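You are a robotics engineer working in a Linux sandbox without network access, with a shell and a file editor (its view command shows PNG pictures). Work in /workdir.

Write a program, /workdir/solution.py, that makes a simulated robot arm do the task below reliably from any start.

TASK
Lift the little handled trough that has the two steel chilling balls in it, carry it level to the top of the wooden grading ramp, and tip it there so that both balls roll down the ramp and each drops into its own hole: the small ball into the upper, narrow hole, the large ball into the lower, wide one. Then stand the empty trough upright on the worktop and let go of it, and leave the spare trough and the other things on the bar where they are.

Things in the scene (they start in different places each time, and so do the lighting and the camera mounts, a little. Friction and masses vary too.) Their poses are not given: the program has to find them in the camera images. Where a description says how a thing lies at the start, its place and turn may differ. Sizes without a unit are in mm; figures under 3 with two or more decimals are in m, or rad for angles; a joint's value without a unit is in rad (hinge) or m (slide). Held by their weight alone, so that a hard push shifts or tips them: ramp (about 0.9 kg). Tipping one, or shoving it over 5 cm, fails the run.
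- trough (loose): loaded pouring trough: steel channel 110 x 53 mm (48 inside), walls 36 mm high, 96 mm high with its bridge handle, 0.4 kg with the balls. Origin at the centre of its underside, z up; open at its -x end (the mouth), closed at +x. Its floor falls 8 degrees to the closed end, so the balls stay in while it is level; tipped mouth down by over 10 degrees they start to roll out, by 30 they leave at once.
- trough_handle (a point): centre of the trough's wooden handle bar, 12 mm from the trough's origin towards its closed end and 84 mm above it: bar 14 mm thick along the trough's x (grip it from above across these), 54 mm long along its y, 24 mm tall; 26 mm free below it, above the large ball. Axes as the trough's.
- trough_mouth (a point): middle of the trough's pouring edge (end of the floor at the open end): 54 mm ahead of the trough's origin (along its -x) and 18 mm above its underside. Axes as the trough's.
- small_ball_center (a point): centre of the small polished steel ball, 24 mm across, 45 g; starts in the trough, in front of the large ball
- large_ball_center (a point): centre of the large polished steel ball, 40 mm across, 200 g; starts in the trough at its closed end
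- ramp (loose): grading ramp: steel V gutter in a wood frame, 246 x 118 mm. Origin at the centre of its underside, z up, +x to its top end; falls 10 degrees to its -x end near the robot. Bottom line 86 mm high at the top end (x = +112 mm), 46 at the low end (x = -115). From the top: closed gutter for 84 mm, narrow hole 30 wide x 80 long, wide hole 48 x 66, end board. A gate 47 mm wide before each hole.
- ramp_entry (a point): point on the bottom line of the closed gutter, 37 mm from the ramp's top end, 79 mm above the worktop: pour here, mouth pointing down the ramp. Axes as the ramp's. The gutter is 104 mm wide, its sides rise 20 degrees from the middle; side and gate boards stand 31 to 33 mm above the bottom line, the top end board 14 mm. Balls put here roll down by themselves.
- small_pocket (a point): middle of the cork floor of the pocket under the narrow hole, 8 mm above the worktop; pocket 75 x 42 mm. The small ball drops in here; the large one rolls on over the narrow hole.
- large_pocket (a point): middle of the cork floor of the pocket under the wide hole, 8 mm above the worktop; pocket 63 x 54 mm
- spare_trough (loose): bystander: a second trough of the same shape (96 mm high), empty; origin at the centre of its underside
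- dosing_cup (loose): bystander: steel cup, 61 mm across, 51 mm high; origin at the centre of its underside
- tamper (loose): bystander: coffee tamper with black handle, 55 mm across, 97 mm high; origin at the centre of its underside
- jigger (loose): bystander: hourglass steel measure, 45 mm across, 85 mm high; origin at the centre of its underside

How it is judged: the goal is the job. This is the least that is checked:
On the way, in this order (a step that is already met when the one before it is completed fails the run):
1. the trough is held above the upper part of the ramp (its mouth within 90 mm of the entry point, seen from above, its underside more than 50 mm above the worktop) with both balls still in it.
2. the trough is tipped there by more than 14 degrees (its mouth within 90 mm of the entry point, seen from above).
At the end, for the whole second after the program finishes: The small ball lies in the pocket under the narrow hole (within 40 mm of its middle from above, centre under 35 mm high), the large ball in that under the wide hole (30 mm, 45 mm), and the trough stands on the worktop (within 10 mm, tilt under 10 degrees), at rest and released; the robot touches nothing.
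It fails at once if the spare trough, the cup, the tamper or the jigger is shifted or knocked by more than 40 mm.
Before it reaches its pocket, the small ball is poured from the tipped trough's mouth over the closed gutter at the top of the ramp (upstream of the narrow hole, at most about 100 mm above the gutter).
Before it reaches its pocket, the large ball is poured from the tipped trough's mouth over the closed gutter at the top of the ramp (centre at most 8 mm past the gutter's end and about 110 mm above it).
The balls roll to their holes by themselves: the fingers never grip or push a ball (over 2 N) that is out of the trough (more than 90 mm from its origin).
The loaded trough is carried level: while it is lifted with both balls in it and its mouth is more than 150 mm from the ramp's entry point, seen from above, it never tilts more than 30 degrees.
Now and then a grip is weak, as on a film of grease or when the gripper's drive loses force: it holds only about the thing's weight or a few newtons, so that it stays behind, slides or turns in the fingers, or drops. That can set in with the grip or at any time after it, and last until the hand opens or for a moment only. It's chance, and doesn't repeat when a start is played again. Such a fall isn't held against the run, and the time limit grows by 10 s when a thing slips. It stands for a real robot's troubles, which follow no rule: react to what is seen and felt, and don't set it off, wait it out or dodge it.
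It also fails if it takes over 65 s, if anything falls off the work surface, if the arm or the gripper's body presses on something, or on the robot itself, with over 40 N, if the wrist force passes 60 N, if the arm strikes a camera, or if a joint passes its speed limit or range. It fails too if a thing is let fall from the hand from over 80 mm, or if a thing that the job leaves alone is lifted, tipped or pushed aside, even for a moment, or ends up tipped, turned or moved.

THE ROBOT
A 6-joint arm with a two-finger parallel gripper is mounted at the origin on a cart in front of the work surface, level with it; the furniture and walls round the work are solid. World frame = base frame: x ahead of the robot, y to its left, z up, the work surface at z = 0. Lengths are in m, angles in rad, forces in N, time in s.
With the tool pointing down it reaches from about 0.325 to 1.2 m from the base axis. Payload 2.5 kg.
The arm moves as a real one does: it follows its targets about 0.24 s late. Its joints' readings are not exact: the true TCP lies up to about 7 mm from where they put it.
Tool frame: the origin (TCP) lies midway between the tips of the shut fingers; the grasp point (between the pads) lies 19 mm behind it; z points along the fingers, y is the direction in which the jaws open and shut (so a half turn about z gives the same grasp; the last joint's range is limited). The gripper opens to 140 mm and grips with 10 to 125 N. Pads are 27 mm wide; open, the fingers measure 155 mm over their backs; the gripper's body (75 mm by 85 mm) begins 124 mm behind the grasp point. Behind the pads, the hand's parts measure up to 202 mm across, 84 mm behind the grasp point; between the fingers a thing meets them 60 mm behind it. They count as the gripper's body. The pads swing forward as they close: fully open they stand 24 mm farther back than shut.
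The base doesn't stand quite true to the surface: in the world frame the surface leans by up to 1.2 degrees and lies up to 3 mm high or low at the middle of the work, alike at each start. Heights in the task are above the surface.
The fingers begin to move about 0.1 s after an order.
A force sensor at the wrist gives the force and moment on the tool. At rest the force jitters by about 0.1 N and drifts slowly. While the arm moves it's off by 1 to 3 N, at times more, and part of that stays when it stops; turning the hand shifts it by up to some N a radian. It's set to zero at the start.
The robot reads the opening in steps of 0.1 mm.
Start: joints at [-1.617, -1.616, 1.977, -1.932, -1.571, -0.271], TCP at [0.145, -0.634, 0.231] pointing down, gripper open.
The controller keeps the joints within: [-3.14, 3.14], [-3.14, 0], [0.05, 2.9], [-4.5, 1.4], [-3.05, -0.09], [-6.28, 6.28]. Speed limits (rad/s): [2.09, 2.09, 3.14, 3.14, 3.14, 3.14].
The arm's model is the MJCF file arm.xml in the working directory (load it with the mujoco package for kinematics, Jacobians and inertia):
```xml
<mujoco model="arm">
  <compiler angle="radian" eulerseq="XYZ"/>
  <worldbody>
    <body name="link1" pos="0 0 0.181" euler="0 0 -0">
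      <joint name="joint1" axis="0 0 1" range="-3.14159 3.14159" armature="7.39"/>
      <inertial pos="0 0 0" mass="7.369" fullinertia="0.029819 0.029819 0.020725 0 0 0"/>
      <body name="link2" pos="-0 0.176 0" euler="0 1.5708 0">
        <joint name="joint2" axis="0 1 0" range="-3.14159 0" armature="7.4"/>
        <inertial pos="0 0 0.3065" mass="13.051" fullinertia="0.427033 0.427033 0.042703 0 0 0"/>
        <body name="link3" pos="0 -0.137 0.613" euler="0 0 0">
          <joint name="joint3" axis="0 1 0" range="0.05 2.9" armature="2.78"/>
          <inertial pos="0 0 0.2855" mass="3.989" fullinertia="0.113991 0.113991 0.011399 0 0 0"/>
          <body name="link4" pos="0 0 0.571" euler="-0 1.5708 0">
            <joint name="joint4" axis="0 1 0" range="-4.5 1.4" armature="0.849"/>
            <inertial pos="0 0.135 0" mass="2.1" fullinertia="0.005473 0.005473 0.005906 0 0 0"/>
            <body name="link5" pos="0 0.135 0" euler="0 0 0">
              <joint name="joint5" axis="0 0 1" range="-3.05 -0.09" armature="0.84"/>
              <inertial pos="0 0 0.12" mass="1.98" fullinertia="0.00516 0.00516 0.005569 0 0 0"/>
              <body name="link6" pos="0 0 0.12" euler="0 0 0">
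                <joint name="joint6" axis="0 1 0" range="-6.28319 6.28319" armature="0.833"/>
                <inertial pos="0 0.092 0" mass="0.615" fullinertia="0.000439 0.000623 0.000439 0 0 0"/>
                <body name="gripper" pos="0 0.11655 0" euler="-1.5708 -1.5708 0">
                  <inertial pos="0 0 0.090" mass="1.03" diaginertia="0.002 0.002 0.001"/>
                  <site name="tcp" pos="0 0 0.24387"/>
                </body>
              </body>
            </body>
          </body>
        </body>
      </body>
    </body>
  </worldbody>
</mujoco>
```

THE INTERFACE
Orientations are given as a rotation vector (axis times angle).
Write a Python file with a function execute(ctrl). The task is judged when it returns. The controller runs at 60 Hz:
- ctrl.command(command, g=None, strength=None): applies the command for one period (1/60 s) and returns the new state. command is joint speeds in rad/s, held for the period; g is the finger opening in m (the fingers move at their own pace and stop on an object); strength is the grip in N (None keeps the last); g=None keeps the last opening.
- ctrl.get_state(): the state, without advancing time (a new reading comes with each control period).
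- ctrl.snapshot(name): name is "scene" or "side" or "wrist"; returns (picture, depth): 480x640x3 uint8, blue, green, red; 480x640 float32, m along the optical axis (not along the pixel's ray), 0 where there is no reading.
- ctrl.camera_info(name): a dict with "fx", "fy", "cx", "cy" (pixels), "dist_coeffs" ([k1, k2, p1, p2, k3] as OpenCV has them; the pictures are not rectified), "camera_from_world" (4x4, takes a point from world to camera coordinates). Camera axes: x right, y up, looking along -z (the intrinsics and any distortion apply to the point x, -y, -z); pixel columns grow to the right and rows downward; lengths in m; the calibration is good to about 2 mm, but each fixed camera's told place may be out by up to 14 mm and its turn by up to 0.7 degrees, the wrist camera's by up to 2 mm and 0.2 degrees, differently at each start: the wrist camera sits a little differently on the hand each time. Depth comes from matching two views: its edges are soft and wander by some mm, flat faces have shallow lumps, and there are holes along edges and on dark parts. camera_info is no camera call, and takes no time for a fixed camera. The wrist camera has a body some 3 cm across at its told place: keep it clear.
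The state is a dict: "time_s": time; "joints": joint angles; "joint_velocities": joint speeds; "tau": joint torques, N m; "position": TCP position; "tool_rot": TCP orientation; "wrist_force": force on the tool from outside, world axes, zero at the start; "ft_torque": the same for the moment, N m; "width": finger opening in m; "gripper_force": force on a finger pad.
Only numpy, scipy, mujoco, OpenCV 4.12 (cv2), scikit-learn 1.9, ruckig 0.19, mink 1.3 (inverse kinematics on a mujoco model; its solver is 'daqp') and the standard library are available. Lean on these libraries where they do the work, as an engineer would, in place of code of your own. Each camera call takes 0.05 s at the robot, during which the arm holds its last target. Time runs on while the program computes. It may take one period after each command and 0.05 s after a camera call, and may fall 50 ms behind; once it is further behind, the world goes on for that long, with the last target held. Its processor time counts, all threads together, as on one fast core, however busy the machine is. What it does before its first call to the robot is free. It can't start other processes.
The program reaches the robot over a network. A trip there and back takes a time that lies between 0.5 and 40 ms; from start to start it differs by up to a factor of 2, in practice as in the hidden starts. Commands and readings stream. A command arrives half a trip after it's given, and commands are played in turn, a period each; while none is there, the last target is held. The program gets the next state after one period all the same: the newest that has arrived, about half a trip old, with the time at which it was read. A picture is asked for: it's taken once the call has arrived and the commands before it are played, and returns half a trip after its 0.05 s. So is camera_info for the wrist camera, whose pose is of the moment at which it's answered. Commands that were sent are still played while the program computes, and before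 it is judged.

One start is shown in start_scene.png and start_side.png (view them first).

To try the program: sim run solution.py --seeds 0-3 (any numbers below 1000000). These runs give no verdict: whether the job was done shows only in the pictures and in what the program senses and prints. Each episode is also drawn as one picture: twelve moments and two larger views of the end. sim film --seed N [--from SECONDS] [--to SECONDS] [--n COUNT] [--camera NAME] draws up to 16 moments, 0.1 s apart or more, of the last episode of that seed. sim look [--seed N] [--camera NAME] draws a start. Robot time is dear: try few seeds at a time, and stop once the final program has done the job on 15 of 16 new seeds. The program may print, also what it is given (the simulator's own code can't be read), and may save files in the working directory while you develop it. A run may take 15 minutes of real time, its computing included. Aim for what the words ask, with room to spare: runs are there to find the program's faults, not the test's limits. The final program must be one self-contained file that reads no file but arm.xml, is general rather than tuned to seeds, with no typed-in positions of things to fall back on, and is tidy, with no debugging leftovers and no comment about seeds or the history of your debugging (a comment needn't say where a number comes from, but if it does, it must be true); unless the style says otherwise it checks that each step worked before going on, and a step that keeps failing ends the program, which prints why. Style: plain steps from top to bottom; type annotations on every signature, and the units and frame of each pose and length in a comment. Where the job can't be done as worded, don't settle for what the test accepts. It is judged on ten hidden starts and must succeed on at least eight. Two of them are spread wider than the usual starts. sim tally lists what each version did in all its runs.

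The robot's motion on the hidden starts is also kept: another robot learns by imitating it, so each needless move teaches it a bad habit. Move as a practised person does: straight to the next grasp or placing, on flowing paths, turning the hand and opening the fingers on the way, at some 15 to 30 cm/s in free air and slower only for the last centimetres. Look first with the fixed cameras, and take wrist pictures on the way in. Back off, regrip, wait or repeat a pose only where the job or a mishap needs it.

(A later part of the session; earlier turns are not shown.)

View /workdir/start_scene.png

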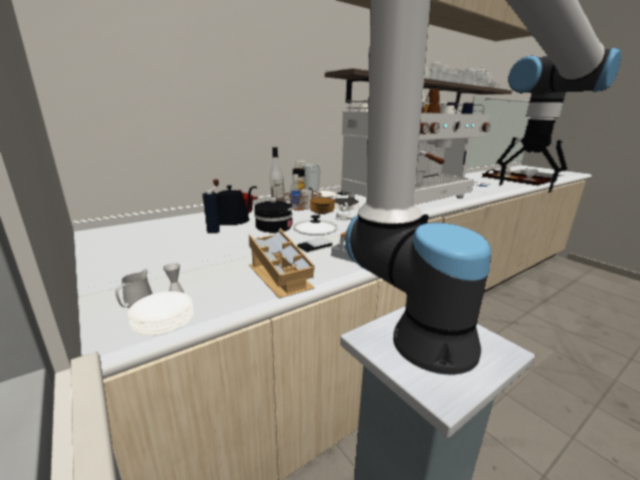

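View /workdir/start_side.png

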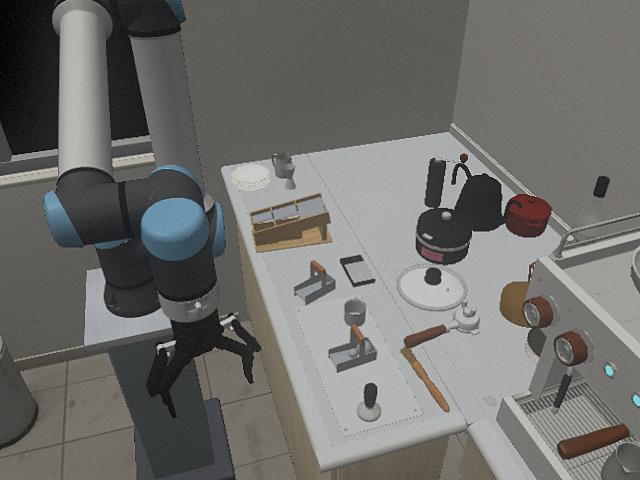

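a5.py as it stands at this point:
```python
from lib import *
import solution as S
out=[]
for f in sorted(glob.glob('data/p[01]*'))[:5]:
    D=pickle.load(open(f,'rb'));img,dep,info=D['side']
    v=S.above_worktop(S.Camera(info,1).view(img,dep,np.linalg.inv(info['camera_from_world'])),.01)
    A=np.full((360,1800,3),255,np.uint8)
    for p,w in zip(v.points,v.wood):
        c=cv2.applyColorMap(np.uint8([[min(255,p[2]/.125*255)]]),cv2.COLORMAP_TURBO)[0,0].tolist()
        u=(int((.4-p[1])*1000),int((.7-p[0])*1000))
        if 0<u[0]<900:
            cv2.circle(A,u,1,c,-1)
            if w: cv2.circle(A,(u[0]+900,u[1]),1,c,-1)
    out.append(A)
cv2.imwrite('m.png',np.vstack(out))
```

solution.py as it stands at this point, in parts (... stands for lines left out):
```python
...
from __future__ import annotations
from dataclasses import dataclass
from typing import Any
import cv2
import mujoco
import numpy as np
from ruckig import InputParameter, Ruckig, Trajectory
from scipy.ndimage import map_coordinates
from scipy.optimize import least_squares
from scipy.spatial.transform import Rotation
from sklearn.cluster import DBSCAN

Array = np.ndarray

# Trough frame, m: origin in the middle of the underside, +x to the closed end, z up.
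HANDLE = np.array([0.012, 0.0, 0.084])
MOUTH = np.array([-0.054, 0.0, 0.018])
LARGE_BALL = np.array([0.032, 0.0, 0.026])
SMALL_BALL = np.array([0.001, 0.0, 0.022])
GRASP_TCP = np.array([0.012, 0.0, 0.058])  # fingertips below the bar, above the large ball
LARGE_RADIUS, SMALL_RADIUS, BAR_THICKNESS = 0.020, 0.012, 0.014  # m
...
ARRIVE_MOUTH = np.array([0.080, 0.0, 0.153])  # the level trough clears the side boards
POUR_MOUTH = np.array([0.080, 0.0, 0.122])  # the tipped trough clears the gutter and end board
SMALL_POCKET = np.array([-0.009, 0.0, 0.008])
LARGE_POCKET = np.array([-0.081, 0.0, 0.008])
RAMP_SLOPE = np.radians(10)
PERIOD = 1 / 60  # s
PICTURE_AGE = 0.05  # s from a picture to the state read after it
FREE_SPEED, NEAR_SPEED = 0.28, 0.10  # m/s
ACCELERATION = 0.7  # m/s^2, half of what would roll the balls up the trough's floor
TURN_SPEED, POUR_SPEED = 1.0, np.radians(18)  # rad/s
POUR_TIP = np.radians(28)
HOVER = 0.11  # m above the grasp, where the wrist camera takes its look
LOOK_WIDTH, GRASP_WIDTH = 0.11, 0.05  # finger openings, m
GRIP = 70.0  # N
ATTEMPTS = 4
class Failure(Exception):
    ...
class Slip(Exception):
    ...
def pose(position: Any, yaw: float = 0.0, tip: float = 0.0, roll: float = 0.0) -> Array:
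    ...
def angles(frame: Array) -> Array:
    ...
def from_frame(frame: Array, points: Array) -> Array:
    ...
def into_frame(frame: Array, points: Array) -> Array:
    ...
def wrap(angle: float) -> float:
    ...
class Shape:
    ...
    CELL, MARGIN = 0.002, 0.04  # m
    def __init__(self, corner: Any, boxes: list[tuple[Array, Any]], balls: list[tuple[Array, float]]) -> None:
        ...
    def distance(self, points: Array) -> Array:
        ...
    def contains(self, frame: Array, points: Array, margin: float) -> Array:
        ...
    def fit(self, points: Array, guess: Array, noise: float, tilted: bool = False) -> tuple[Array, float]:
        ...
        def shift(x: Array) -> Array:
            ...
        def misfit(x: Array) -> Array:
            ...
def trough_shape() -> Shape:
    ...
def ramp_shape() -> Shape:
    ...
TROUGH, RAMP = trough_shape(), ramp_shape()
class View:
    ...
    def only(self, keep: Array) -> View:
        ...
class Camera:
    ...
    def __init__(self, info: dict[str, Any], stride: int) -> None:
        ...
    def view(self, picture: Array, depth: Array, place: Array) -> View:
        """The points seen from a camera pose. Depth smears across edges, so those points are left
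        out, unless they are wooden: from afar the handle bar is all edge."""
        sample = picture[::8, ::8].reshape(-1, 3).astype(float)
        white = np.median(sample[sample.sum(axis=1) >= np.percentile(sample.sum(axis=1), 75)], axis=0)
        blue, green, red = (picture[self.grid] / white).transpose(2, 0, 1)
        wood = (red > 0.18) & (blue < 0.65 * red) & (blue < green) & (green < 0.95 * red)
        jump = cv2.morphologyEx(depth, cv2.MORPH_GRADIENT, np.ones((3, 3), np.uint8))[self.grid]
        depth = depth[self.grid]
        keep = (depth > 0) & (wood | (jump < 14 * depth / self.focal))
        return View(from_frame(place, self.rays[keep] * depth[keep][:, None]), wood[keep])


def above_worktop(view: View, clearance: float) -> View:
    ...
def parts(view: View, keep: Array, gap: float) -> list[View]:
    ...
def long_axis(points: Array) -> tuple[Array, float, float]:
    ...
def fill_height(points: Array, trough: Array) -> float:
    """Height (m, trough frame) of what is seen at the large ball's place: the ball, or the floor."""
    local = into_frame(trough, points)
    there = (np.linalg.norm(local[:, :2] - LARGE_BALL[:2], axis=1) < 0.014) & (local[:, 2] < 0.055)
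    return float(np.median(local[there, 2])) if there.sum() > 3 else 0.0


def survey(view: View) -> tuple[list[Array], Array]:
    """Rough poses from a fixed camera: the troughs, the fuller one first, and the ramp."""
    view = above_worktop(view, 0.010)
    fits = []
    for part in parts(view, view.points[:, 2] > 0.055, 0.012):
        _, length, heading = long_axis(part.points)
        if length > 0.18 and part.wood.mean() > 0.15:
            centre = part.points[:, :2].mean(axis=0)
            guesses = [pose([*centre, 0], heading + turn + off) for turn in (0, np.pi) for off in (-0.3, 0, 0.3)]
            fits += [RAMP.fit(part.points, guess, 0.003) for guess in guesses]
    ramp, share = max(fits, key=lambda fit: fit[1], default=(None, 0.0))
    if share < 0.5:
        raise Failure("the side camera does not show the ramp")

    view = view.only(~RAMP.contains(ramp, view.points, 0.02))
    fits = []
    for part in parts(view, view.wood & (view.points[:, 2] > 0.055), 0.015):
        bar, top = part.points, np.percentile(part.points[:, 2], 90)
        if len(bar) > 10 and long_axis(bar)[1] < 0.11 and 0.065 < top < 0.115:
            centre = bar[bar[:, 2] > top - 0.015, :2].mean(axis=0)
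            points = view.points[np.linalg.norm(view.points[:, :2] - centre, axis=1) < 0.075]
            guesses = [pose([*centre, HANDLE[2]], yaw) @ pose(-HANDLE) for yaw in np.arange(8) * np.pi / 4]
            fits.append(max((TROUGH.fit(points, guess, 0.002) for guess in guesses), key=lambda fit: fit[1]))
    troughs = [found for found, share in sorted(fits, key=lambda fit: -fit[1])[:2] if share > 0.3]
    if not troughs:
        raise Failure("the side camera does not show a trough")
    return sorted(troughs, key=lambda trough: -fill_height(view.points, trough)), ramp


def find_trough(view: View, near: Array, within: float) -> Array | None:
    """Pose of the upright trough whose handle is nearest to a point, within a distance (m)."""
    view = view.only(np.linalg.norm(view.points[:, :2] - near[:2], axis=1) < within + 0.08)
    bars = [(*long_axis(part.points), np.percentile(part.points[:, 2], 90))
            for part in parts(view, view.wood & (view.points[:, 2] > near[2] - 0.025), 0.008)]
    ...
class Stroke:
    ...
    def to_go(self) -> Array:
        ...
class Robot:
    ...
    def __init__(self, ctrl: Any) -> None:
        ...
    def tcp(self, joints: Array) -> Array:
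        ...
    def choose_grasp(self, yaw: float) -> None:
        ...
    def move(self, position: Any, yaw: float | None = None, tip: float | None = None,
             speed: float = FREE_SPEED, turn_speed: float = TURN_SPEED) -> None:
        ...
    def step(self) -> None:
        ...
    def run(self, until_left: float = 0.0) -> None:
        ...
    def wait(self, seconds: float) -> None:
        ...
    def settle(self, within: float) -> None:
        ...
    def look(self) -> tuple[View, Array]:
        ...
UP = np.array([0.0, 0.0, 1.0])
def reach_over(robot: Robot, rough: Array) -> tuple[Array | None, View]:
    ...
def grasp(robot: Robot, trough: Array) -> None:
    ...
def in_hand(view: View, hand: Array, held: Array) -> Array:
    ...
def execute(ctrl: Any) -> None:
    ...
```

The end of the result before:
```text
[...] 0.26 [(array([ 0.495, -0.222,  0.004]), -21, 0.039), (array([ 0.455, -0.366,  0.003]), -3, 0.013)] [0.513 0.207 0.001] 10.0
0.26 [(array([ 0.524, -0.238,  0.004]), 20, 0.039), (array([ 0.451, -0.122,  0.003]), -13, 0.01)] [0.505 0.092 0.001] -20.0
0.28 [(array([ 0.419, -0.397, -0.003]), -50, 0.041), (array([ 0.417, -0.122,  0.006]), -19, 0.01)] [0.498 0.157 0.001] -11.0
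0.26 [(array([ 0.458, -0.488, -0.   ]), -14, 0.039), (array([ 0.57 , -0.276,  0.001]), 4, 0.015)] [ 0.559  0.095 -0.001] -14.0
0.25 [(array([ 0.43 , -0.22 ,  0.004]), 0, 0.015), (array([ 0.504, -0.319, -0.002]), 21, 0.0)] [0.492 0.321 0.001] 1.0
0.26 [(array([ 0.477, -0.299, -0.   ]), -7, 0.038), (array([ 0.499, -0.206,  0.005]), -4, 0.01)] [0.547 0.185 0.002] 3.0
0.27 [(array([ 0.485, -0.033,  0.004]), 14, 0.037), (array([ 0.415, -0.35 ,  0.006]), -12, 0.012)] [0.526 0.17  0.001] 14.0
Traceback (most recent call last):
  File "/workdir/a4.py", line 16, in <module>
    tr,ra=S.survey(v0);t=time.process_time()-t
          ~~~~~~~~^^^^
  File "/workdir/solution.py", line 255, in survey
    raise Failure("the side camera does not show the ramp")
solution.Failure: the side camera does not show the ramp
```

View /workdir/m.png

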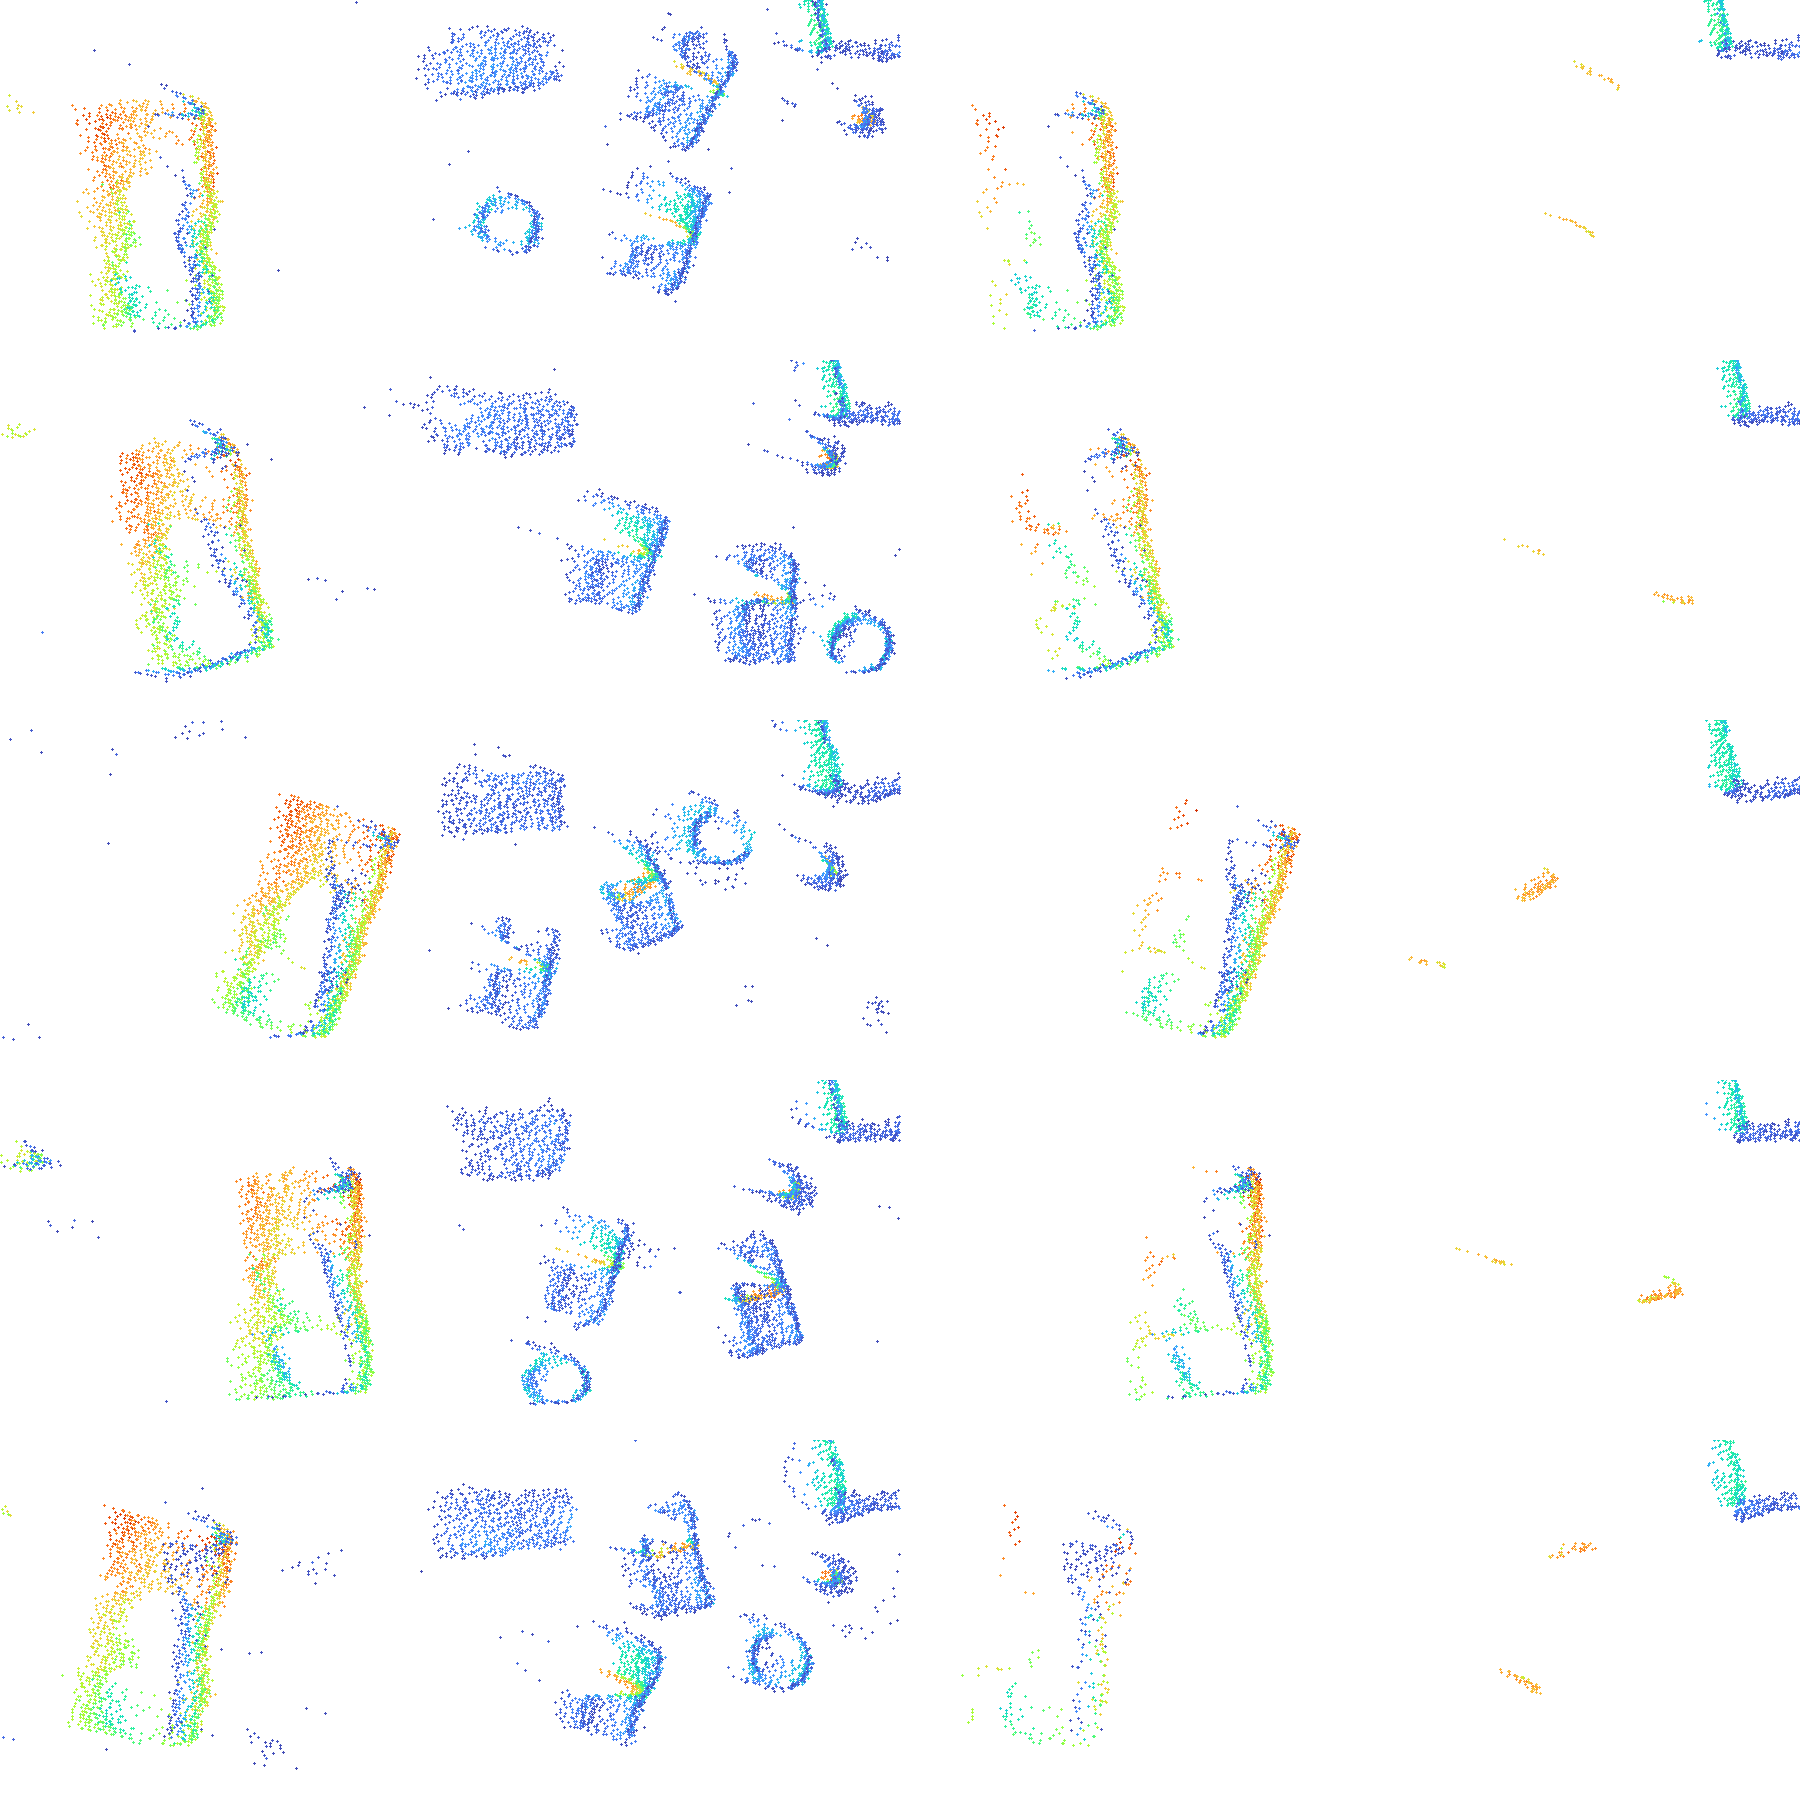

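```bash
cd /workdir; sed -i 's/\[:5\]/[5:9]/; s/    out.append(A)/    A[:,1400:]=cv2.resize(img[130:400,190:490],(400,360));out.append(A)/; s/(u\[0\]+900,u\[1\])/(u[0]+800,u[1])/' a5.py; cat >> a5.py <<'E'
for part in S.parts(v,v.points[:,2]>.055,.012): print(len(part.points),S.long_axis(part.points),part.wood.mean())
E
python a5.py
```

View /workdir/m.png

```text
2282 (array([0.5146631 , 0.67609751]), 0.4739139974117279, np.float64(3.1128934975767177)) 0.0
858 (array([0.0200521 , 0.67825752]), 0.12516473233699799, np.float64(1.5060884365248053)) 0.0
1761 (array([-0.37982705,  0.67213786]), 0.2352302521467209, np.float64(0.0726306530326441)) 0.0
105 (array([0.55784959, 0.54868847]), 0.09673543274402618, np.float64(1.3169996049133808)) 0.0
54 (array([0.59930474, 0.41517603]), 0.048827946186065674, np.float64(0.8918050310676733)) 0.0
119 (array([0.9771471 , 0.17380996]), 0.03636099398136139, np.float64(1.8236933496363996)) 0.0
1565 (array([0.49358234, 0.16852027]), 0.23514066636562347, np.float64(2.9174255962062263)) 0.10415335463258786
5 (array([0.49729925, 0.25122896]), 0.017796209082007408, np.float64(2.1798690578422066)) 1.0
1808 (array([ 0.90206021, -0.07196288]), 0.15683673322200775, np.float64(2.4991340024850315)) 0.0
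53 (array([ 0.8008132 , -0.21333742]), 0.031001102179288864, np.float64(1.1737439088202744)) 0.0
119 (array([ 0.48026198, -0.22694886]), 0.06336554139852524, np.float64(2.1177959327070717)) 0.40336134453781514
91 (array([ 0.61779684, -0.2748138 ]), 0.08140987157821655, np.float64(1.2261085800700664)) 0.7802197802197802
80 (array([ 0.818133  , -0.37991503]), 0.05085887759923935, np.float64(1.8303171306101311)) 0.0
84 (array([ 0.55818135, -0.42495552]), 0.022035760805010796, np.float64(3.036461573239771)) 0.0
```

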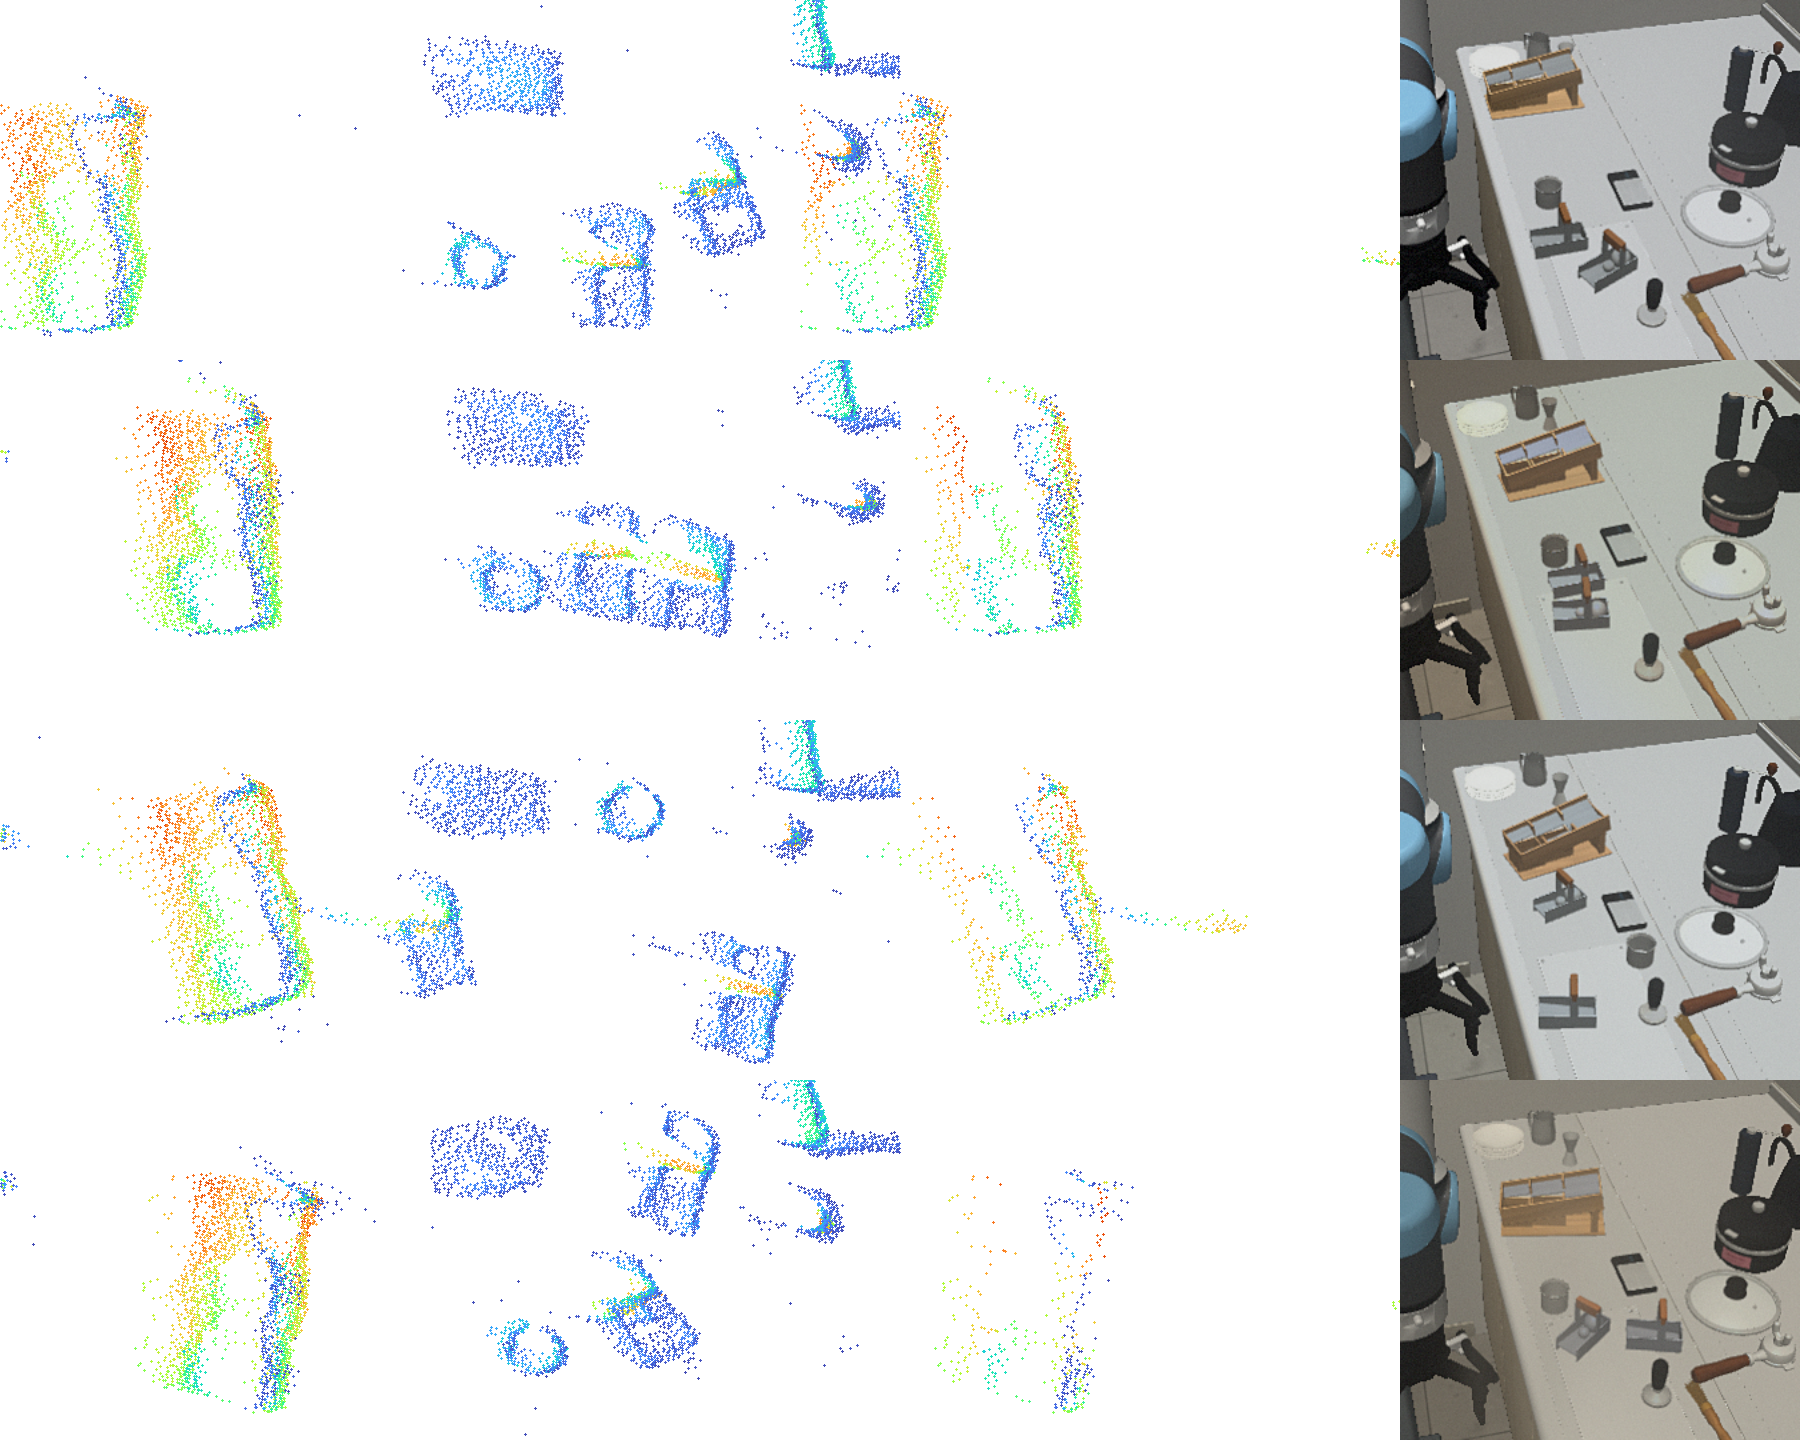

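```bash
cd /workdir; python - <<'E'
s=open('solution.py').read()
s=s.replace("(blue < 0.65 * red) & (blue < green) & (green < 0.95 * red)","(blue < 0.78 * red) & (green < 0.95 * red)")
s=s.replace("part.wood.mean() > 0.15","part.wood.mean() > 0.05")
s=s.replace("import DBSCAN","import DBSCAN, MeanShift")
a=s.index('    view = view.only(~RAMP.contains');b=s.index('    if not troughs:')
s=s[:a]+'''    view = view.only(~RAMP.contains(ramp, view.points, 0.02))
    bars = view.points[view.wood & (np.abs(view.points[:, 2] - 0.09) < 0.025), :2]
    fits = []
    for centre in MeanShift(bandwidth=0.03, bin_seeding=True).fit(bars).cluster_centers_[:6] if len(bars) else []:
        points = view.points[np.linalg.norm(view.points[:, :2] - centre, axis=1) < 0.07]
        if np.mean(points[:, 2] < 0.05) > 0.5:  # a handle has a low channel under it
            guesses = [pose([*centre, HANDLE[2]], yaw) @ pose(-HANDLE) for yaw in np.arange(8) * np.pi / 4]
            fits += [TROUGH.fit(points, guess, 0.002) for guess in guesses]
    troughs = []
    for found, share in sorted(fits, key=lambda fit: -fit[1]):
        has_bar = np.sum(np.linalg.norm(bars - from_frame(found, HANDLE)[:2], axis=1) < 0.025) >= 5
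        is_new = all(np.linalg.norm(found[:2, 3] - other[:2, 3]) > 0.06 for other in troughs)
        if share > 0.3 and has_bar and is_new and len(troughs) < 2:
            troughs.append(found)
'''+s[b:]
s=s.replace('''the ball, or the floor."""''','''the ball's top, the
    floor, or, if the place is hidden, the ball's centre, which lies between the two."""''').replace("if there.sum() > 3 else 0.0","if there.sum() > 3 else LARGE_BALL[2]")
open('solution.py','w').write(s)
E
OMP_NUM_THREADS=1 python a4.py
```

View /workdir/m.png

```text
0.28 [(array([ 0.462, -0.266,  0.004]), -18, 0.037), (array([ 0.609, -0.29 ,  0.008]), -28, 0.008)] [ 0.486  0.247 -0.   ] 3.0
0.31 [(array([ 0.496, -0.223,  0.005]), -20, 0.038), (array([ 0.455, -0.367,  0.004]), -3, 0.012)] [0.512 0.207 0.001] 10.0
0.29 [(array([ 0.524, -0.239,  0.004]), 18, 0.039), (array([ 0.451, -0.122,  0.002]), -12, 0.01)] [0.507 0.091 0.002] -19.0
0.34 [(array([ 0.418, -0.397, -0.001]), -50, 0.038), (array([ 0.417, -0.122,  0.006]), -20, 0.01)] [0.497 0.157 0.001] -10.0
0.3 [(array([ 0.458, -0.488, -0.   ]), -14, 0.039), (array([ 0.571, -0.276,  0.002]), 4, 0.015)] [ 0.559  0.094 -0.001] -13.0
0.29 [(array([ 0.504, -0.318, -0.001]), 21, np.float64(0.026)), (array([ 0.43 , -0.219,  0.003]), 0, 0.016)] [0.494 0.321 0.001] 1.0
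0.29 [(array([ 0.477, -0.299, -0.001]), -7, 0.038), (array([ 0.499, -0.206,  0.005]), -4, 0.008)] [0.548 0.185 0.002] 3.0
0.27 [(array([ 0.485, -0.033,  0.004]), 14, 0.037), (array([ 0.416, -0.35 ,  0.007]), -11, 0.011)] [0.527 0.17  0.001] 13.0
0.25 [(array([ 0.469, -0.241,  0.001]), 36, np.float64(0.026)), (array([ 0.608, -0.281,  0.004]), -16, 0.016)] [0.493 0.159 0.001] -9.0
0.26 [(array([ 0.492, -0.351, -0.001]), -38, 0.04), (array([ 0.475, -0.13 ,  0.004]), 2, 0.01)] [ 0.471  0.164 -0.001] -15.0
0.32 [(array([ 0.488, -0.141,  0.004]), -14, 0.037), (array([ 0.538, -0.261,  0.005]), -8, 0.016)] [ 0.533  0.34  -0.   ] 3.0
0.26 [(array([ 0.477, -0.101,  0.006]), -12, 0.032), (array([ 0.472, -0.32 ,  0.   ]), 27, 0.017)] [ 0.514  0.193 -0.   ] -12.0
0.27 [(array([ 0.516, -0.31 ,  0.003]), 12, 0.037), (array([ 0.546, -0.216,  0.001]), -9, 0.014)] [0.494 0.16  0.001] 16.0
0.3 [(array([ 0.534, -0.433,  0.002]), -2, 0.039), (array([ 0.475, -0.126,  0.003]), 24, 0.019)] [ 0.527  0.222 -0.003] -14.0
0.27 [(array([ 0.441, -0.283,  0.001]), 13, 0.041), (array([ 0.6  , -0.259,  0.002]), 14, 0.02)] [0.54  0.186 0.003] -11.0
0.32 [(array([ 0.494, -0.297,  0.   ]), 3, 0.038), (array([ 0.413, -0.163,  0.004]), 15, 0.015)] [ 0.511  0.156 -0.002] 1.0
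0.32 [(array([ 0.487, -0.315,  0.002]), -11, 0.037), (array([ 0.447, -0.103,  0.004]), 10, 0.016)] [ 0.525  0.262 -0.   ] -18.0
0.29 [(array([ 0.506, -0.187,  0.003]), -18, 0.037), (array([ 0.48 , -0.363,  0.005]), 16, 0.028)] [ 0.496  0.098 -0.003] 3.0
0.26 [(array([ 0.448, -0.218,  0.002]), -24, 0.041), (array([ 0.582, -0.272,  0.003]), 11, 0.012)] [0.517 0.246 0.   ] -11.0
```

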